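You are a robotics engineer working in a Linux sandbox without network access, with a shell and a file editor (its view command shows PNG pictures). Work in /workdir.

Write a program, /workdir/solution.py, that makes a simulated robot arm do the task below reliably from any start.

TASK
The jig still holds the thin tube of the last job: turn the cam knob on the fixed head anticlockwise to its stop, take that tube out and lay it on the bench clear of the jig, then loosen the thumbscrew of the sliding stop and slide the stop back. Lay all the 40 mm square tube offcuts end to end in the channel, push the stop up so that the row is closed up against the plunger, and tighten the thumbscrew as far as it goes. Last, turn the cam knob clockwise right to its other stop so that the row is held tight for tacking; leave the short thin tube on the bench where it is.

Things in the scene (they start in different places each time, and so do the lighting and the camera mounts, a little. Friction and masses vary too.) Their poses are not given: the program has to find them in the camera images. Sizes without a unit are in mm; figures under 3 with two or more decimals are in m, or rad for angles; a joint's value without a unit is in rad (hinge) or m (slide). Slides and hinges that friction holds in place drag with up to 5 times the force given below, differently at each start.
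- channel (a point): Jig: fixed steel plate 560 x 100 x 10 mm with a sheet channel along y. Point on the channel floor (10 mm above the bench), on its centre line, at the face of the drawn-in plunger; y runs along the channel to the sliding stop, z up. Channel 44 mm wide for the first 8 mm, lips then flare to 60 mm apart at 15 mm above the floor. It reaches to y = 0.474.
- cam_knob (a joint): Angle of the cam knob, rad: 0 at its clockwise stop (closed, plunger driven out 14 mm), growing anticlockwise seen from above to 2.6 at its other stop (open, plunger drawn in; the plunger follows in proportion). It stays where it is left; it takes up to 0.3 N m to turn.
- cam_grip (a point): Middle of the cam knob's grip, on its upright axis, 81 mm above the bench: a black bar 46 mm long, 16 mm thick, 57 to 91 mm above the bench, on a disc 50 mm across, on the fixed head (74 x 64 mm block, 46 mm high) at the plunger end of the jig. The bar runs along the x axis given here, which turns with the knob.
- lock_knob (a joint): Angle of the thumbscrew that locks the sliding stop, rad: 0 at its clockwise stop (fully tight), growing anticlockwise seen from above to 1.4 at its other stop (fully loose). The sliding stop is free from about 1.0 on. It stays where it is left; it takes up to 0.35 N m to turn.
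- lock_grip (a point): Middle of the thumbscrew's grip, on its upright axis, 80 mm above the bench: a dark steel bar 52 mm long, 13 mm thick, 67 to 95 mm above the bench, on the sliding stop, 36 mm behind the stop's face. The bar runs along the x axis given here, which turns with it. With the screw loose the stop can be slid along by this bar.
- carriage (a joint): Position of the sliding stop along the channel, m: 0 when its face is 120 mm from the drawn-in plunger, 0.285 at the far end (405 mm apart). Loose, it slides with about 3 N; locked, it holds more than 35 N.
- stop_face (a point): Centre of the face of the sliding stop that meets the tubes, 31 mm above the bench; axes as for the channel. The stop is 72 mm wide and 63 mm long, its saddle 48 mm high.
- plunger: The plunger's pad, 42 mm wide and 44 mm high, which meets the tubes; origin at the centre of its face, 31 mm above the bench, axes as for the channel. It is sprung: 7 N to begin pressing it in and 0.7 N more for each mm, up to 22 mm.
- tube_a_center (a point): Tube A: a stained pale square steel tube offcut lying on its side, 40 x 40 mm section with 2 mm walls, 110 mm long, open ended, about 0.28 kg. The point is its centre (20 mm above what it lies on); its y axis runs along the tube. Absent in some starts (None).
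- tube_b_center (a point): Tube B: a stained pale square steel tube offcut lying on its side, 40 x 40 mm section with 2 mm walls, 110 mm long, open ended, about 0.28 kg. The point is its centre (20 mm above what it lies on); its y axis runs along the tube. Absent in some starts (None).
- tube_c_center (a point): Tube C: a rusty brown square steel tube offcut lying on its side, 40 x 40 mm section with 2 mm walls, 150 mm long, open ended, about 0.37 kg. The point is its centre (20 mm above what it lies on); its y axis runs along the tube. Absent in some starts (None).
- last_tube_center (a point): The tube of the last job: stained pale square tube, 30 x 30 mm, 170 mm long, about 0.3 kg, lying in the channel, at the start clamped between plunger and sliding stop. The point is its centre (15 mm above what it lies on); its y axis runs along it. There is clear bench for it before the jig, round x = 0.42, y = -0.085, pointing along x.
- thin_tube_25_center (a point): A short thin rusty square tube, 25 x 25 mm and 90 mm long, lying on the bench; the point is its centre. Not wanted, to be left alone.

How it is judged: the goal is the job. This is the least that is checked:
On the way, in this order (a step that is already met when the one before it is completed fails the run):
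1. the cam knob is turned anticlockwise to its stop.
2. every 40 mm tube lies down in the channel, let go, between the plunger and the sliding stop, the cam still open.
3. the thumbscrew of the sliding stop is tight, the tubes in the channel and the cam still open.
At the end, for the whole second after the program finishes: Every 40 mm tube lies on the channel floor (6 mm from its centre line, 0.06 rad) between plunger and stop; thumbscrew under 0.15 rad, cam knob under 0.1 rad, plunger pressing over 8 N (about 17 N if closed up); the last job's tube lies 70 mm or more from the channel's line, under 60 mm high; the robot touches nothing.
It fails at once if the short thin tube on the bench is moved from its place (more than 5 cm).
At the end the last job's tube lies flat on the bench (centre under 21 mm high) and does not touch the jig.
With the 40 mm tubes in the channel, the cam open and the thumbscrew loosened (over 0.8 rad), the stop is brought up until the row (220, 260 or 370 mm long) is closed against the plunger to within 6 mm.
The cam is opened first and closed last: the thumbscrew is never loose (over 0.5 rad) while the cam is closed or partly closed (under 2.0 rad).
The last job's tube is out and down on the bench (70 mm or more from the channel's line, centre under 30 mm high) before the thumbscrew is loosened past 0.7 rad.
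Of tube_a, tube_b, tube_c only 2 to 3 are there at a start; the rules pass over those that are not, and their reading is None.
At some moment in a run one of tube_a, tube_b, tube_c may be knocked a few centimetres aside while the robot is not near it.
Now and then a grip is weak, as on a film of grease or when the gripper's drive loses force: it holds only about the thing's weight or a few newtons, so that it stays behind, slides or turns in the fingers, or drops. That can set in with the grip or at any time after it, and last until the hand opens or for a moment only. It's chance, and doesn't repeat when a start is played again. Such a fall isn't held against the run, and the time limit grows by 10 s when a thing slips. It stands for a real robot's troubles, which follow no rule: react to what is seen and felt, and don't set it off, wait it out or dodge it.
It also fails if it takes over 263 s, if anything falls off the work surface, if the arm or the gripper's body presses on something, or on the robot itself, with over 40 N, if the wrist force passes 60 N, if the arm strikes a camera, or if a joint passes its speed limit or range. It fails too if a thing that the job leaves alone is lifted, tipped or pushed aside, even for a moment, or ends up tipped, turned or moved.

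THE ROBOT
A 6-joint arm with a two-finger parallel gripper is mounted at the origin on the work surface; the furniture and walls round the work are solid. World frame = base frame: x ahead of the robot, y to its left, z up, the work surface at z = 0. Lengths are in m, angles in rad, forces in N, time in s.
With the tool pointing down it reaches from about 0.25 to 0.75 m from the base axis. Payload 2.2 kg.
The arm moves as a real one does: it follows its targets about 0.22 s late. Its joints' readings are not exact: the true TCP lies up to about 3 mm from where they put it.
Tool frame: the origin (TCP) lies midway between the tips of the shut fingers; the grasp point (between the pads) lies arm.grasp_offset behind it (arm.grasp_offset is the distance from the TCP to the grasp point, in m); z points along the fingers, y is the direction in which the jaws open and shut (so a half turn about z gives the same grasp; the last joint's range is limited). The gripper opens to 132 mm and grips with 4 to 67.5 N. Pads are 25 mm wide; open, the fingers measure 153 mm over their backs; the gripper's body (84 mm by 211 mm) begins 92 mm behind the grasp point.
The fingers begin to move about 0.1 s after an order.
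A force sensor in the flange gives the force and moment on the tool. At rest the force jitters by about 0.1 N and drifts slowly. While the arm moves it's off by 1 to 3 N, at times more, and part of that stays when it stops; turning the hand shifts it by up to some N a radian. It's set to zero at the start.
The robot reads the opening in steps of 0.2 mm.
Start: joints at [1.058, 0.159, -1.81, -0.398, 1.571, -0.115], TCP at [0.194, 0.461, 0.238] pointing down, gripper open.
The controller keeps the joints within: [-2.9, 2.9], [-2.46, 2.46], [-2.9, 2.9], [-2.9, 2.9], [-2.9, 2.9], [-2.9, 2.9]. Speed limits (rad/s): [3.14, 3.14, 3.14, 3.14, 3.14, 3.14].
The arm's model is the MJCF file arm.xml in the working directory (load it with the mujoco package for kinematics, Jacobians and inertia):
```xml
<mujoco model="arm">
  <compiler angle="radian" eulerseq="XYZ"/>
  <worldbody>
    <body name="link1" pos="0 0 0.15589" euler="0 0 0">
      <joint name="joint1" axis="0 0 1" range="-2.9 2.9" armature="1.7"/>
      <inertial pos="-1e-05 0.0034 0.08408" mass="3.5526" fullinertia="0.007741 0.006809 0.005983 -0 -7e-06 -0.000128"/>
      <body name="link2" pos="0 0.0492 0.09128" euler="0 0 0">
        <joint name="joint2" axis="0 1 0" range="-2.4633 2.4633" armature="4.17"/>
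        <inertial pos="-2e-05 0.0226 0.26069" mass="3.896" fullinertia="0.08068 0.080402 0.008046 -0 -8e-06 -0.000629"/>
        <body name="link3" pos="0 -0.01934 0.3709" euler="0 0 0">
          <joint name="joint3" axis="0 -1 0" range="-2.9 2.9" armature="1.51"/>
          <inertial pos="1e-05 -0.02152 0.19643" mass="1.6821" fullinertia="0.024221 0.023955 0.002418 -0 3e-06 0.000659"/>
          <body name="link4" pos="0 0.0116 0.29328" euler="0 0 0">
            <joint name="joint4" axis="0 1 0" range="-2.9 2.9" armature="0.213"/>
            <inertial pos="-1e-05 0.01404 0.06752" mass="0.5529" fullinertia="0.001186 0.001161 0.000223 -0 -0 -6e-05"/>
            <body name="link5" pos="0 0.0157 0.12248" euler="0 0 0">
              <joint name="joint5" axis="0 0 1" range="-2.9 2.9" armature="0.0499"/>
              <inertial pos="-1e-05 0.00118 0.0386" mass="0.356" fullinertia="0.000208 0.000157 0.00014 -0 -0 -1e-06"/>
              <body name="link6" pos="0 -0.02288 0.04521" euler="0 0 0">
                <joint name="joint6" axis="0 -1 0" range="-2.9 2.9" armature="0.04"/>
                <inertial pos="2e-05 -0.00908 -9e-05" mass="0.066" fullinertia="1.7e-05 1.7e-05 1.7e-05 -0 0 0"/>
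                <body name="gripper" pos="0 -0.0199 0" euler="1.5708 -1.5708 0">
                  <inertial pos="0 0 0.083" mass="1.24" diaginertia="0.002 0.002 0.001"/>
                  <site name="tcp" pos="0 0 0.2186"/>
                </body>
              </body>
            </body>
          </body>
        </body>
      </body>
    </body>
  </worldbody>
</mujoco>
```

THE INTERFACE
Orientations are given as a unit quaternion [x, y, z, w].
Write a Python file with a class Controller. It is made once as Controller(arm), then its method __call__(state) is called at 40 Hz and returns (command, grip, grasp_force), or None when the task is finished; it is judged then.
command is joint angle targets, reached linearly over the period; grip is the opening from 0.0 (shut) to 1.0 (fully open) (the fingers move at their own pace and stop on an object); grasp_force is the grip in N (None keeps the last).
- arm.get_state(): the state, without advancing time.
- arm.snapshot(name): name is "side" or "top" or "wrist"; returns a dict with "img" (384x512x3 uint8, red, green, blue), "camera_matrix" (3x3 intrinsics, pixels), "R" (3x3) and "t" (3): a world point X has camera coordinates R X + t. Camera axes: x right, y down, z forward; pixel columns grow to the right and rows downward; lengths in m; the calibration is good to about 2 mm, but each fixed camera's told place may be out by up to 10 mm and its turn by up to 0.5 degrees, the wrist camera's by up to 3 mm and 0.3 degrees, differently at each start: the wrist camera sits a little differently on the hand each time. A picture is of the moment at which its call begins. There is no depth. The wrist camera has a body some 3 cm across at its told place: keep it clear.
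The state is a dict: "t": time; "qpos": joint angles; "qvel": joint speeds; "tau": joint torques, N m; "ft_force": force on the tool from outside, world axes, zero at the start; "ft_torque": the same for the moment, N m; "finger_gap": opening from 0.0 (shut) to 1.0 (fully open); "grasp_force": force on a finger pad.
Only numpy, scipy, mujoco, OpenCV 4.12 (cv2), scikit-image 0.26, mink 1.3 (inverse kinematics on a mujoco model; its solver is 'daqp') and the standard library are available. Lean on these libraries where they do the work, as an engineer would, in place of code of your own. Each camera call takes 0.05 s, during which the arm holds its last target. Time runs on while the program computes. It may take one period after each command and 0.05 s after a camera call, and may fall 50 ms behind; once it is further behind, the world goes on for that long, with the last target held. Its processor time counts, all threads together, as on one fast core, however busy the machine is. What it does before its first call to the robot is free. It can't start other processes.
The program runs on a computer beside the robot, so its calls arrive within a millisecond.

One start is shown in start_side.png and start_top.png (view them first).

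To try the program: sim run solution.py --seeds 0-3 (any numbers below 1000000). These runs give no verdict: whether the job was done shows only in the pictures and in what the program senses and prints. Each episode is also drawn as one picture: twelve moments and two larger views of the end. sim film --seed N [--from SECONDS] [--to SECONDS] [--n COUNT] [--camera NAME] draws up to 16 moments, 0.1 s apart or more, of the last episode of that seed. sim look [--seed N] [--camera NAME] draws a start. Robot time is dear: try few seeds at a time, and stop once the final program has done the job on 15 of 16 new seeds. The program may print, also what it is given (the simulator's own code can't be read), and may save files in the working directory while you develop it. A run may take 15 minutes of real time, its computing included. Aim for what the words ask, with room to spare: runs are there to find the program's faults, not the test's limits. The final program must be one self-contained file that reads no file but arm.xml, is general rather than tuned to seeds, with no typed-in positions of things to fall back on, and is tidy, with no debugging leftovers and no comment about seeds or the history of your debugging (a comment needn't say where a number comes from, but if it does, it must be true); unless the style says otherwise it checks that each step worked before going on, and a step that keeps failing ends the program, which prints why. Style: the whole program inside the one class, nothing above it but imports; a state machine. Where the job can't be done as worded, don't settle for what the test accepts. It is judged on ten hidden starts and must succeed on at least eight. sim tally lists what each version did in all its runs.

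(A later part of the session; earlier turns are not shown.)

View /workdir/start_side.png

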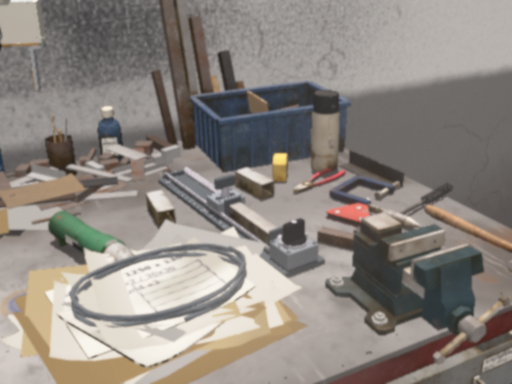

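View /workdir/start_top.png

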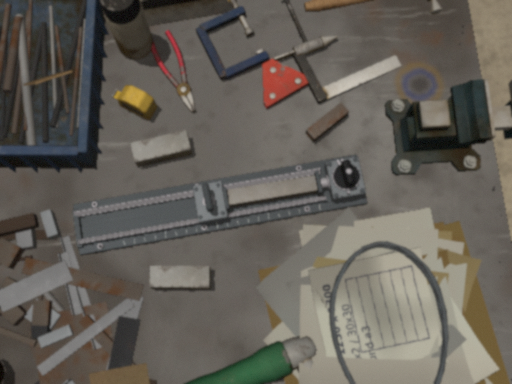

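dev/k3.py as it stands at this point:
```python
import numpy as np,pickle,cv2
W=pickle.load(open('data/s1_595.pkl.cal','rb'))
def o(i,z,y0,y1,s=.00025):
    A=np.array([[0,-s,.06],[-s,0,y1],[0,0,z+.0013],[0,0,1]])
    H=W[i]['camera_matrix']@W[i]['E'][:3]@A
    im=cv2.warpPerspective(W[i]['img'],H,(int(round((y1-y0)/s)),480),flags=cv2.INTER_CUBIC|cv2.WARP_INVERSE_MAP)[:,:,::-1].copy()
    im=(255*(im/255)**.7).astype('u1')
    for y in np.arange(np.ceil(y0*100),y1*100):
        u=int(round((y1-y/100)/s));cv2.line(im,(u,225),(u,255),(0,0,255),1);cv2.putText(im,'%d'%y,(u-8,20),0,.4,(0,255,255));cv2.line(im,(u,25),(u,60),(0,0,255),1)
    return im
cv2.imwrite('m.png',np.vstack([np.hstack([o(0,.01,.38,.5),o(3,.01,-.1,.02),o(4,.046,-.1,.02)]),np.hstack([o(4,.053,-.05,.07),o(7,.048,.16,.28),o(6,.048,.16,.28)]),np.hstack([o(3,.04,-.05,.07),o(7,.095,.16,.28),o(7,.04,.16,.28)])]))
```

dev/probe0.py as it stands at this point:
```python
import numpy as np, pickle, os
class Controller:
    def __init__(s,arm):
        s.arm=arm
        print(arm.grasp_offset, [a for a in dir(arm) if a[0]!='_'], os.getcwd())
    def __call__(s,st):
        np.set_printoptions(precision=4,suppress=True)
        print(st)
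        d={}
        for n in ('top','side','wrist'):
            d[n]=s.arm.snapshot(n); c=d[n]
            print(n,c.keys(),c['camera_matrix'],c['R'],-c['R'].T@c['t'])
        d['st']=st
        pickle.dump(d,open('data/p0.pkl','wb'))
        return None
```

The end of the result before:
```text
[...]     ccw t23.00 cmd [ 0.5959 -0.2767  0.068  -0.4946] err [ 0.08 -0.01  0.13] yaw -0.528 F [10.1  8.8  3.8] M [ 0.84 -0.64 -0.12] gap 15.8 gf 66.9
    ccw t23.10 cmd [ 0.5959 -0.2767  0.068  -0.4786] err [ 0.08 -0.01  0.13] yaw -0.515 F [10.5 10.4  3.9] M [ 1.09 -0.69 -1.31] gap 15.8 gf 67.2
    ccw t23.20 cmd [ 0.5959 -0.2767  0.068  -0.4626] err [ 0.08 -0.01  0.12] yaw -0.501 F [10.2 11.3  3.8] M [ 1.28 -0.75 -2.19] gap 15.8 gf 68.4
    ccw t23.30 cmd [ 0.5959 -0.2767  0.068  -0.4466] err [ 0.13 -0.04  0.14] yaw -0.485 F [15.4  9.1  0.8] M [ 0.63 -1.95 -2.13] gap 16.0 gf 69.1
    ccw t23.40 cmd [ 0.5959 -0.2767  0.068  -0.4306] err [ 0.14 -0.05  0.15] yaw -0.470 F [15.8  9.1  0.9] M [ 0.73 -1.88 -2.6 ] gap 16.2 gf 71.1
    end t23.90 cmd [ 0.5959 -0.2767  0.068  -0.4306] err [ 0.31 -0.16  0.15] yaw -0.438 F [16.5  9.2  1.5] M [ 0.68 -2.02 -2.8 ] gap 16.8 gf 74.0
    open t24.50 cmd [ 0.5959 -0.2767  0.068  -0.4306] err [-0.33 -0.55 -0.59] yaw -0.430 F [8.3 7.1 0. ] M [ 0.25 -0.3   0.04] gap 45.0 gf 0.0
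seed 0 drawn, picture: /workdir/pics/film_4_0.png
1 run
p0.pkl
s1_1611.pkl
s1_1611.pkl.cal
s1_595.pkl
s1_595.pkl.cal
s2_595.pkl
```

```bash
cd /workdir; cat > dev/k4.py <<'E'
import numpy as np,pickle,mujoco,cv2
np.set_printoptions(precision=2,suppress=True,linewidth=170)
m=mujoco.MjModel.from_xml_path('arm.xml');D=mujoco.MjData(m)
d=pickle.load(open('data/s2_595.pkl','rb'))
for l in d['log'][::4]:
    if not (5<l['t']<12 or 14<l['t']<17): continue
    D.qpos[:]=l['qpos'];mujoco.mj_forward(m,D);jp=np.zeros((3,6));jr=jp.copy();mujoco.mj_jacSite(m,D,jp,jr,0)
    tau=l['tau']-D.qfrc_bias
    e=l['cmd'][:3]-D.site_xpos[0]
    dq=np.linalg.solve(np.r_[jp,jr],np.r_[e,0,0,0])
    print('%.2f'%l['t'],'e',e*1e3,'dq',dq[:5]*1e3,'tau',tau[:5],'F',l['ft_force'])
W=[s['img'][:,:,::-1] for s in d['shots'] if s['name']=='wrist']
W+=[W[0]*0]
cv2.imwrite('m.png',np.vstack([np.hstack(W[:3]),np.hstack(W[3:6])]))
E
python3 dev/k4.py
```

View /workdir/m.png

View /workdir/pics/film_4_0.png

```text
5.10 e [-0.03 -0.23 -4.36] dq [ -0.33   6.05  -5.54 -11.59   0.  ] tau [-5.33 12.21  4.78  1.23 -0.03] F [ 6.08 -4.7  -0.33]
5.20 e [  0.16  -0.25 -10.07] dq [ -0.21  14.26 -12.29 -26.55  -0.  ] tau [-5.34 13.48  1.12 -1.11 -0.04] F [ 6.09 -5.27 -0.23]
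5.30 e [ -0.98   0.46 -16.92] dq [ -0.13  20.56 -27.14 -47.7    0.  ] tau [-5.36 13.86 -6.88 -1.8  -0.04] F [ 7.23 -4.84 -0.24]
5.40 e [ -1.93   1.07 -21.83] dq [ -0.05  25.37 -37.54 -62.92   0.  ] tau [-5.32 15.   -6.94 -1.57 -0.04] F [ 5.97 -4.24 -0.5 ]
5.50 e [ -0.93   0.51 -22.54] dq [ -0.03  30.31 -31.31 -61.62   0.  ] tau [-5.34 14.01 -5.54 -1.8  -0.03] F [ 5.53 -5.45  0.  ]
5.60 e [ -0.41   0.24 -21.85] dq [  0.    31.89 -25.87 -57.76  -0.  ] tau [-5.33 13.52 -5.41 -1.78 -0.04] F [ 6.07 -4.77  0.51]
5.70 e [ -0.22   0.13 -19.58] dq [  0.01  30.01 -20.66 -50.67   0.  ] tau [-5.31 12.96 -5.29 -1.74 -0.04] F [ 6.41 -5.06  0.46]
5.80 e [ -0.06   0.05 -15.26] dq [  0.02  24.42 -14.28 -38.69   0.  ] tau [-5.32 12.   -5.05 -1.7  -0.04] F [ 6.85 -4.91  0.03]
5.90 e [ 0.08 -0.03 -8.98] dq [  0.02  15.    -7.2  -22.2    0.  ] tau [-5.31 10.79 -4.82 -1.66 -0.05] F [ 6.4  -6.02  0.58]
6.00 e [ 0.17 -0.09 -3.98] dq [ 0.02  7.09 -2.3  -9.39  0.  ] tau [-5.29  9.89 -4.69 -1.61 -0.04] F [ 7.35 -4.22  0.28]
6.10 e [ 0.08 -0.03 -1.69] dq [ 0.02  3.04 -0.9  -3.94  0.  ] tau [-5.28 10.55 -4.92 -1.57 -0.05] F [ 6.61 -4.08  0.02]
6.20 e [-0.08  0.06 -0.91] dq [ 0.01  1.34 -1.12 -2.46 -0.  ] tau [-5.28 11.22 -5.13 -1.55 -0.06] F [ 6.64 -4.7   0.19]
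6.30 e [-0.12  0.09 -0.57] dq [ 0.02  0.65 -1.09 -1.74 -0.  ] tau [-5.27 11.46 -5.16 -1.54 -0.05] F [ 6.37 -4.93 -0.02]
6.40 e [-0.1   0.07 -0.36] dq [ 0.01  0.35 -0.82 -1.16 -0.  ] tau [-5.26 11.49 -5.17 -1.55 -0.05] F [ 6.54 -4.93 -0.11]
6.55 e [-0.06  0.05 -0.17] dq [ 0.01  0.13 -0.46 -0.59 -0.  ] tau [-5.25 11.52 -5.18 -1.55 -0.05] F [ 6.54 -4.91  0.1 ]
6.65 e [-0.04  0.03 -0.1 ] dq [ 0.02  0.07 -0.3  -0.37 -0.  ] tau [-5.23 11.52 -5.18 -1.54 -0.05] F [ 6.51 -4.82 -0.16]
6.75 e [-0.23 -0.44 -0.06] dq [-0.76  0.04 -0.17 -0.2   0.  ] tau [-5.24 11.7  -4.96 -1.51 -0.59] F [ 6.9  -0.78  2.92]
6.85 e [-0.22 -0.45 -0.05] dq [-0.76  0.06 -0.1  -0.16  0.  ] tau [-5.28 11.84 -4.92 -1.5  -0.83] F [ 6.76 -1.08  2.4 ]
6.95 e [-0.22 -0.44 -0.05] dq [-0.75  0.06 -0.11 -0.17  0.  ] tau [-5.36 11.98 -4.85 -1.5  -1.06] F [ 6.29 -0.63  2.52]
7.05 e [-0.22 -0.44 -0.06] dq [-0.75  0.06 -0.12 -0.18  0.  ] tau [-5.44 12.13 -4.78 -1.47 -1.3 ] F [ 6.51 -0.95  2.42]
7.15 e [-0.23 -0.44 -0.06] dq [-0.75  0.05 -0.13 -0.19  0.  ] tau [-5.53 12.27 -4.72 -1.46 -1.54] F [ 6.2  -0.82  1.99]
7.25 e [-0.22  0.56 -0.05] dq [ 0.58 -0.83 -2.   -1.17 -0.  ] tau [-5.6  12.42 -4.63 -1.44 -1.69] F [ 6.64 -0.26  2.02]
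7.40 e [-0.22  0.57 -0.05] dq [ 0.58 -0.83 -2.01 -1.18 -0.  ] tau [-4.93 11.7  -5.36 -1.53 -1.93] F [7.17 0.14 2.28]
7.50 e [-0.22  0.57 -0.05] dq [ 0.59 -0.83 -2.01 -1.18 -0.  ] tau [-4.41 10.98 -6.17 -1.7  -1.95] F [7.56 0.3  2.2 ]
7.60 e [-0.21  0.57 -0.05] dq [ 0.6  -0.83 -2.   -1.16 -0.  ] tau [-4.25 10.67 -5.77 -1.42 -1.94] F [7.6  0.49 2.97]
7.70 e [-0.22  0.58 -0.03] dq [ 0.6  -0.89 -2.05 -1.15 -0.  ] tau [-4.18 10.54 -5.85 -1.37 -1.95] F [6.69 0.99 4.88]
7.80 e [-0.22  0.59 -0.03] dq [ 0.61 -0.9  -2.05 -1.15 -0.  ] tau [-4.16 10.48 -5.92 -1.37 -1.95] F [6.98 1.32 4.83]
7.90 e [-0.22 -1.42 -0.03] dq [-2.05  0.88  1.76  0.88  0.  ] tau [-4.15 10.46 -5.95 -1.36 -1.95] F [6.54 1.3  4.76]
8.00 e [-0.23 -1.42 -0.04] dq [-2.06  0.89  1.74  0.85  0.  ] tau [-5.72 12.24 -4.42 -1.14 -1.95] F [6.75 1.39 4.99]
8.10 e [-0.23 -1.42 -0.04] dq [-2.05  0.88  1.73  0.85  0.  ] tau [-6.72 13.63 -2.91 -0.85 -1.95] F [7.03 1.59 5.16]
8.20 e [-0.23 -1.43 -0.04] dq [-2.06  0.9   1.75  0.86  0.  ] tau [-7.06 14.25 -2.15 -0.69 -1.95] F [6.93 1.07 4.86]
8.30 e [-0.23 -1.42 -0.03] dq [-2.05  0.88  1.74  0.86  0.  ] tau [-7.18 14.51 -1.79 -0.6  -1.95] F [7.02 1.26 4.69]
8.40 e [-0.23 -1.42 -0.04] dq [-2.05  0.89  1.73  0.84  0.  ] tau [-7.23 14.63 -1.62 -0.57 -1.95] F [6.75 0.94 4.83]
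8.50 e [-0.23 -0.42 -0.03] dq [-0.73 -0.01 -0.16 -0.15  0.  ] tau [-7.25 14.67 -1.55 -0.55 -1.95] F [7.04 1.37 4.9 ]
8.60 e [-0.23 -0.42 -0.03] dq [-0.72 -0.01 -0.16 -0.15  0.  ] tau [-6.47 13.8  -2.29 -0.66 -1.95] F [6.7  1.21 5.15]
8.70 e [-0.23 -0.42 -0.04] dq [-0.73  0.   -0.15 -0.15  0.  ] tau [-5.98 13.1  -3.04 -0.81 -1.95] F [6.93 1.27 4.88]
8.80 e [-0.23 -0.42 -0.04] dq [-0.73  0.   -0.15 -0.15  0.  ] tau [-5.8  12.81 -3.41 -0.89 -1.95] F [6.79 1.06 5.07]
8.90 e [-0.23 -0.41 -0.04] dq [-0.72 -0.   -0.16 -0.16  0.  ] tau [-5.75 12.67 -3.61 -0.93 -1.95] F [6.49 1.19 4.81]
9.00 e [-0.23 -0.42 -0.03] dq [-0.73 -0.01 -0.15 -0.14  0.  ] tau [-5.72 12.61 -3.68 -0.94 -1.96] F [6.68 1.21 4.86]
9.10 e [ 0.77 -0.42 -0.03] dq [ 0.03  1.92  3.93  2.02 -0.  ] tau [-5.71 12.59 -3.72 -0.96 -1.95] F [6.71 1.5  5.02]
9.20 e [ 0.77 -0.43 -0.04] dq [ 0.02  1.92  3.94  2.02 -0.  ] tau [-5.26 14.51 -2.07 -0.71 -1.95] F [6.71 1.18 4.85]
9.30 e [ 0.77 -0.42 -0.04] dq [ 0.03  1.91  3.91  2.   -0.  ] tau [-4.97 16.01 -0.44 -0.4  -1.95] F [6.81 1.07 5.  ]
9.40 e [ 0.77 -0.42 -0.04] dq [ 0.03  1.92  3.93  2.01 -0.  ] tau [-4.87 16.67  0.38 -0.21 -1.96] F [7.04 1.03 4.88]
9.50 e [ 0.75 -0.41  0.  ] dq [ 0.03  1.79  3.83  2.04 -0.  ] tau [-4.83 16.32  0.77 -0.14 -1.95] F [4.54 2.11 9.61]
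9.60 e [ 0.74 -0.41  0.  ] dq [ 0.02  1.79  3.82  2.03 -0.  ] tau [-4.83 16.44  0.95 -0.09 -1.95] F [4.85 2.14 9.95]
9.70 e [-0.25 -0.4   0.01] dq [-0.73 -0.14 -0.27 -0.13  0.  ] tau [-4.81 16.5   1.03 -0.08 -1.95] F [ 4.73  2.04 10.02]
9.80 e [-0.25 -0.4   0.01] dq [-0.73 -0.13 -0.25 -0.12  0.  ] tau [-5.27 14.58 -0.61 -0.32 -1.95] F [4.82 2.4  9.63]
9.90 e [-0.25 -0.41  0.01] dq [-0.74 -0.13 -0.22 -0.09  0.  ] tau [-5.54 13.09 -2.23 -0.63 -1.95] F [4.71 2.37 9.72]
10.00 e [-0.25 -0.41  0.01] dq [-0.74 -0.14 -0.25 -0.11  0.  ] tau [-5.64 12.43 -3.05 -0.8  -1.95] F [4.99 2.01 9.85]
10.10 e [-0.25 -0.41  0.  ] dq [-0.73 -0.13 -0.27 -0.13  0.  ] tau [-5.68 12.15 -3.43 -0.89 -1.95] F [4.68 1.92 9.98]
10.20 e [-0.25 -0.41 -0.  ] dq [-0.73 -0.12 -0.27 -0.14  0.  ] tau [-5.7  12.02 -3.61 -0.93 -1.95] F [4.78 1.92 9.94]
10.30 e [-0.25 -0.4   1.  ] dq [-0.72 -1.82  0.48  2.31  0.  ] tau [-5.7  11.98 -3.68 -0.94 -1.95] F [ 4.8   1.96 10.05]
10.40 e [-0.25 -0.4   1.  ] dq [-0.73 -1.83  0.49  2.32  0.  ] tau [-5.7  10.24 -3.4  -0.66 -1.95] F [4.74 2.16 9.82]
10.50 e [-0.26 -0.41  1.  ] dq [-0.74 -1.83  0.47  2.31  0.  ] tau [-5.71  8.9  -3.11 -0.32 -1.95] F [ 4.89  2.29 10.05]
10.60 e [-0.25 -0.41  1.  ] dq [-0.73 -1.83  0.49  2.32  0.  ] tau [-5.71  8.31 -2.96 -0.13 -1.95] F [ 5.21  2.24 10.29]
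10.70 e [-0.25 -0.41  1.  ] dq [-0.74 -1.82  0.51  2.33  0.  ] tau [-5.7   8.06 -2.9  -0.03 -1.95] F [5.01 2.23 9.79]
10.80 e [-0.25 -0.4   1.  ] dq [-0.73 -1.83  0.49  2.32  0.  ] tau [-5.7   7.95 -2.86  0.02 -1.96] F [4.79 2.22 9.66]
10.90 e [-0.25 -0.4  -0.  ] dq [-0.73 -0.13 -0.28 -0.15  0.  ] tau [-5.71  7.9  -2.85  0.03 -1.95] F [ 4.92  2.31 10.12]
11.00 e [-0.25 -0.41  0.01] dq [-0.74 -0.13 -0.25 -0.12  0.  ] tau [-5.71  9.59 -3.16 -0.24 -1.95] F [5.12 2.2  9.61]
11.10 e [-0.25 -0.41 -0.  ] dq [-0.73 -0.12 -0.27 -0.15  0.  ] tau [-5.71 10.91 -3.47 -0.58 -1.96] F [4.85 1.82 9.99]
11.20 e [-0.25 -0.41  0.01] dq [-0.73 -0.14 -0.25 -0.11  0.  ] tau [-5.71 11.5  -3.62 -0.79 -1.93] F [4.99 2.12 9.95]
11.30 e [-0.25 -0.41  0.01] dq [-0.74 -0.13 -0.26 -0.12  0.  ] tau [-5.71 11.75 -3.68 -0.88 -1.94] F [4.91 2.11 9.99]
11.40 e [-0.25 -0.41  0.01] dq [-0.73 -0.13 -0.24 -0.11  0.  ] tau [-5.7  11.85 -3.72 -0.93 -1.95] F [ 4.6   2.   10.32]
11.50 e [-0.26 -0.4   0.  ] dq [-0.73 -0.14 -0.28 -0.14  0.  ] tau [-5.7  11.9  -3.73 -0.94 -1.96] F [4.66 2.33 9.75]
11.60 e [-0.25 -0.41  0.  ] dq [-0.73 -0.12 -0.25 -0.12  0.  ] tau [-5.7  11.92 -3.73 -0.95 -1.95] F [4.61 2.09 9.83]
11.70 e [-0.25 -0.4   0.  ] dq [-0.72 -0.13 -0.27 -0.14  0.  ] tau [-5.7  11.92 -3.74 -0.96 -1.95] F [4.72 1.52 9.67]
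11.80 e [-0.26 -0.4  -0.  ] dq [-0.73 -0.14 -0.29 -0.15  0.  ] tau [-5.71 11.92 -3.73 -0.96 -1.95] F [ 5.26  1.64 10.01]
11.90 e [-0.25 -0.39 -0.  ] dq [-0.71 -0.14 -0.3  -0.16  0.  ] tau [-5.71 11.93 -3.74 -0.95 -1.95] F [5.71 0.93 9.44]
14.10 e [-0.25 -0.41  0.01] dq [-0.74 -0.12 -0.22 -0.1   0.  ] tau [-5.7  11.93 -3.74 -0.88 -1.7 ] F [ 2.93  6.35 12.38]
14.20 e [-0.24 -0.47  0.02] dq [-0.8  -0.09 -0.09  0.    0.  ] tau [-5.72 11.93 -3.74 -0.87 -1.71] F [ 1.42  8.3  12.07]
14.30 e [-0.24 -0.52  0.03] dq [-0.87 -0.06  0.02  0.08  0.  ] tau [-5.71 11.92 -3.73 -0.87 -1.71] F [-0.63 10.61 13.79]
14.40 e [-0.22 -0.56  0.04] dq [-0.91  0.    0.19  0.19  0.  ] tau [-5.7  11.93 -3.74 -0.87 -1.7 ] F [-2.53 10.93 14.72]
14.50 e [-0.2  -0.6   0.06] dq [-0.95  0.06  0.37  0.31  0.  ] tau [-5.71 11.93 -3.74 -0.88 -1.71] F [-5.79 15.15 17.37]
14.60 e [-0.18 -0.64  0.06] dq [-0.99  0.12  0.51  0.39  0.  ] tau [-5.7  11.93 -3.72 -0.88 -1.7 ] F [-8.94 16.75 18.61]
14.70 e [-0.15 -0.67  0.08] dq [-1.01  0.17  0.7   0.53  0.  ] tau [-5.7  11.92 -3.73 -0.88 -1.7 ] F [-12.09  18.01  19.9 ]
14.80 e [-0.13 -0.71  0.09] dq [-1.04  0.24  0.91  0.67  0.  ] tau [-5.7  11.93 -3.73 -0.88 -1.71] F [-15.75  19.63  22.78]
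14.90 e [-0.07 -0.73  0.1 ] dq [-1.01  0.35  1.19  0.84 -0.  ] tau [-5.71 11.92 -3.73 -1.   -1.7 ] F [-18.2   20.01  23.29]
15.00 e [-0.01 -0.75  0.11] dq [-1.01  0.46  1.46  1.   -0.  ] tau [-5.71 11.91 -3.72 -1.13 -1.7 ] F [-19.69  20.6   24.9 ]
15.10 e [ 0.04 -0.77  0.13] dq [-0.99  0.55  1.71  1.17 -0.  ] tau [-5.71 11.93 -3.74 -1.33 -1.7 ] F [-21.38  22.68  27.72]
15.20 e [ 0.07 -0.77  0.13] dq [-0.97  0.6   1.85  1.26 -0.  ] tau [-5.71 11.93 -3.73 -1.24 -1.7 ] F [-22.91  21.63  28.19]
15.30 e [ 0.08 -0.78  0.14] dq [-0.96  0.61  1.92  1.3  -0.  ] tau [-5.7  11.92 -3.73 -1.24 -1.7 ] F [-23.99  22.19  28.36]
15.40 e [ 0.09 -0.77  0.14] dq [-0.95  0.63  1.94  1.31 -0.  ] tau [-5.7  11.92 -3.72 -1.24 -1.71] F [-24.63  22.4   28.88]
15.50 e [ 0.11 -0.78  0.14] dq [-0.95  0.66  2.04  1.37 -0.  ] tau [-5.7  11.92 -3.73 -1.33 -1.71] F [-23.39  21.52  28.72]
15.60 e [ 0.11 -0.78  0.15] dq [-0.95  0.66  2.06  1.39 -0.  ] tau [-5.7  11.92 -3.72 -1.34 -1.71] F [-23.62  21.18  29.01]
15.70 e [1.03 0.89 0.79] dq [ 1.96 -0.15  3.13  3.29  0.  ] tau [-4.93 10.85 -3.48 -1.24 -0.36] F [-2.92  0.39 -0.87]
15.80 e [0.93 0.86 0.67] dq [ 1.85 -0.12  2.67  2.8   0.  ] tau [-4.63 10.29 -2.98 -1.16  0.15] F [-2.12  0.85 -0.07]
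15.90 e [0.96 0.89 0.69] dq [ 1.91 -0.13  2.73  2.87  0.  ] tau [-4.34  9.74 -2.49 -1.07  0.66] F [-2.28  0.38 -0.21]
16.00 e [0.82 0.62 0.7 ] dq [ 1.45 -0.19  2.68  2.87  0.  ] tau [-4.04  9.2  -2.   -0.98  0.59] F [-2.3   0.55 -0.04]
16.10 e [0.7  0.46 1.16] dq [ 1.15 -1.03  2.87  3.9   0.  ] tau [-3.76  8.65 -1.51 -0.89  0.58] F [-1.9   0.63  0.34]
16.20 e [ 0.66  0.36 10.43] dq [  0.97 -16.81   9.87  26.69   0.  ] tau [-3.47  4.64 -0.39 -0.26  0.59] F [-2.44  0.32 -0.33]
16.30 e [ 1.13 -0.01 25.86] dq [  0.85 -41.81  24.16  65.98   0.  ] tau [ -3.18 -17.37   5.49   2.32   0.58] F [-1.7  -0.66 -0.5 ]
16.40 e [ 3.27 -1.31 34.94] dq [  0.77 -50.9   44.1   95.     0.01] tau [ -2.88 -21.13   8.54   1.46   0.58] F [-4.03 -0.44 -1.39]
16.50 e [ 1.43 -0.29 24.29] dq [  0.71 -35.72  29.1   64.82   0.  ] tau [ -2.58 -13.4    5.38   1.79   0.58] F [-2.2   0.43  0.26]
16.60 e [-0.3   0.68 10.51] dq [  0.67 -17.33   8.52  25.85  -0.  ] tau [-2.3  -7.47  3.51  1.77  0.58] F [-2.8  -0.19  1.  ]
16.70 e [-0.38  0.71  3.91] dq [ 0.65 -7.32  1.41  8.73 -0.  ] tau [-2.01 -8.55  4.24  1.66  0.58] F [-2.92  0.77  0.21]
16.80 e [0.16 0.4  1.99] dq [ 0.64 -3.01  2.16  5.16 -0.  ] tau [ -1.79 -10.78   5.05   1.54   0.58] F [-1.7   0.49  0.04]
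16.90 e [0.4  0.26 1.26] dq [ 0.65 -1.28  2.6   3.88  0.  ] tau [ -1.8  -11.32   5.15   1.54   0.58] F [-0.53  0.43 -0.14]
```

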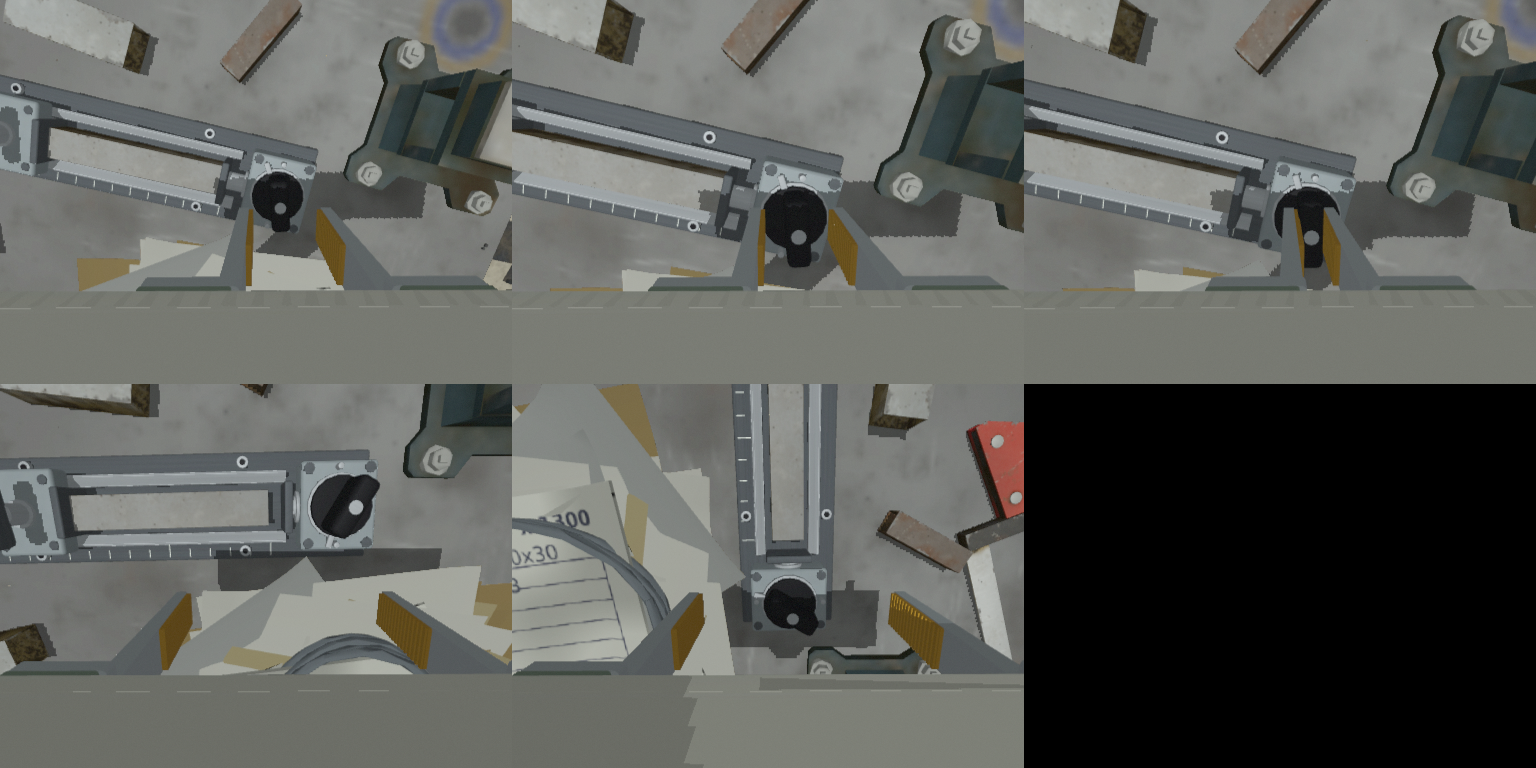

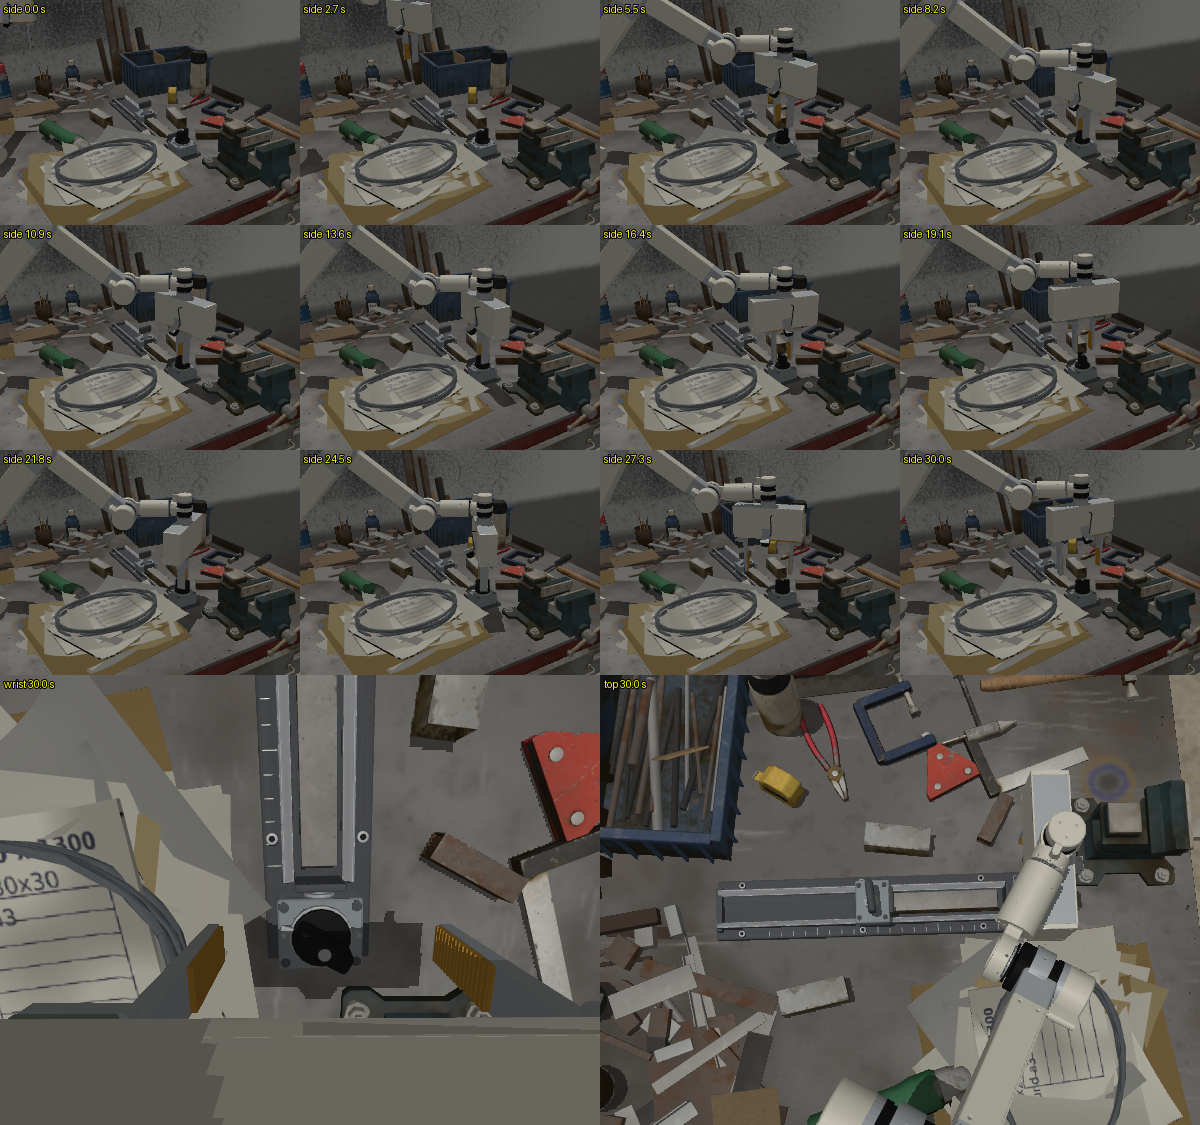

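```bash
cd /workdir; cat > dev/k5.py <<'E'
exec(open('dev/ba.py').read().split('res={}')[0])
W0=pickle.load(open('data/s1_595.pkl.cal','rb'))
x=np.array([0.5944,-0.2258,0.0294,0.0018,0.0009,0.0002,-0.0018,-0.0028,0.0055,0,0.0001,0.0009,-0.0009,0.0006,-0.0021])
W=[s for s in pickle.load(open('data/s2_595.pkl','rb'))['shots'] if s['name']=='wrist']
for w in W: w['E']=se3(x[3:9])@ext(w)@fk(w['st']['qpos'])@np.linalg.inv(fk(w['st']['qpos']+x[9:15]))@J(x[:3])
def o(i,z,y0,y1,s=.000125):
    A=np.array([[0,-s,.03],[-s,0,y1],[0,0,z+.0013],[0,0,1]])
    H=W[i]['camera_matrix']@W[i]['E'][:3]@A
    im=cv2.warpPerspective(W[i]['img'],H,(int(round((y1-y0)/s)),480),flags=cv2.INTER_CUBIC|cv2.WARP_INVERSE_MAP)[:,:,::-1].copy()
    im=(255*(im/255)**.7).astype('u1')
    for y in np.arange(np.ceil(y0*100),y1*100):
        u=int(round((y1-y/100)/s));cv2.line(im,(u,225),(u,255),(0,0,255),1);cv2.putText(im,'%d'%y,(u-8,20),0,.4,(0,255,255));cv2.line(im,(u,25),(u,60),(0,0,255),1)
    return im
cv2.imwrite('m.png',np.hstack([o(3,.053,-.04,.04),o(4,.053,-.04,.04)]))
def tri(obs):
    A=[]
    for i,u,v in obs:
        P=W0[i]['camera_matrix']@ext(W0[i])[:3];A+=[u*P[2]-P[0],v*P[2]-P[1]]
    X=np.linalg.svd(np.array(A))[2][-1];return X[:3]/X[3]
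d=pickle.load(open('data/p0.pkl','rb'))
def tri2(a,b):
    A=[]
    for c,(u,v) in ((d['top'],a),(d['side'],b)):
        P=c['camera_matrix']@ext(c)[:3];A+=[u*P[2]-P[0],v*P[2]-P[1]]
    X=np.linalg.svd(np.array(A))[2][-1];return X[:3]/X[3]
cv2.imwrite('m2.png',cv2.resize(np.hstack([d['top']['img'],d['side']['img']])[:,:,::-1],None,fx=1.5,fy=1.5))
E
python3 dev/k5.py
```

View /workdir/m.png

View /workdir/m2.png

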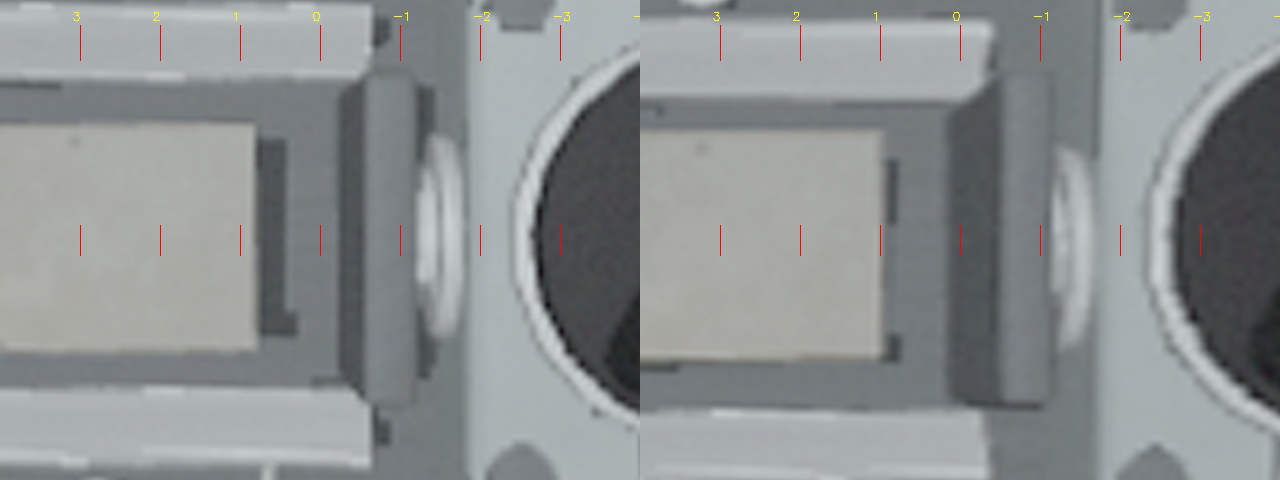

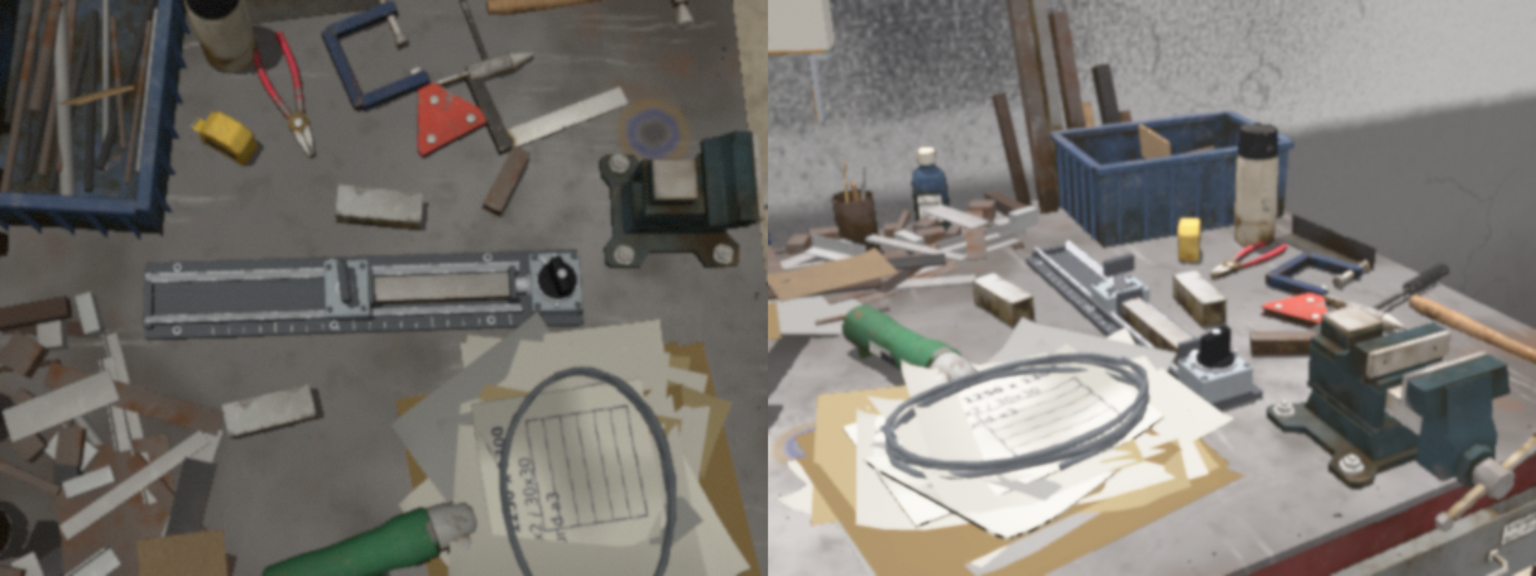

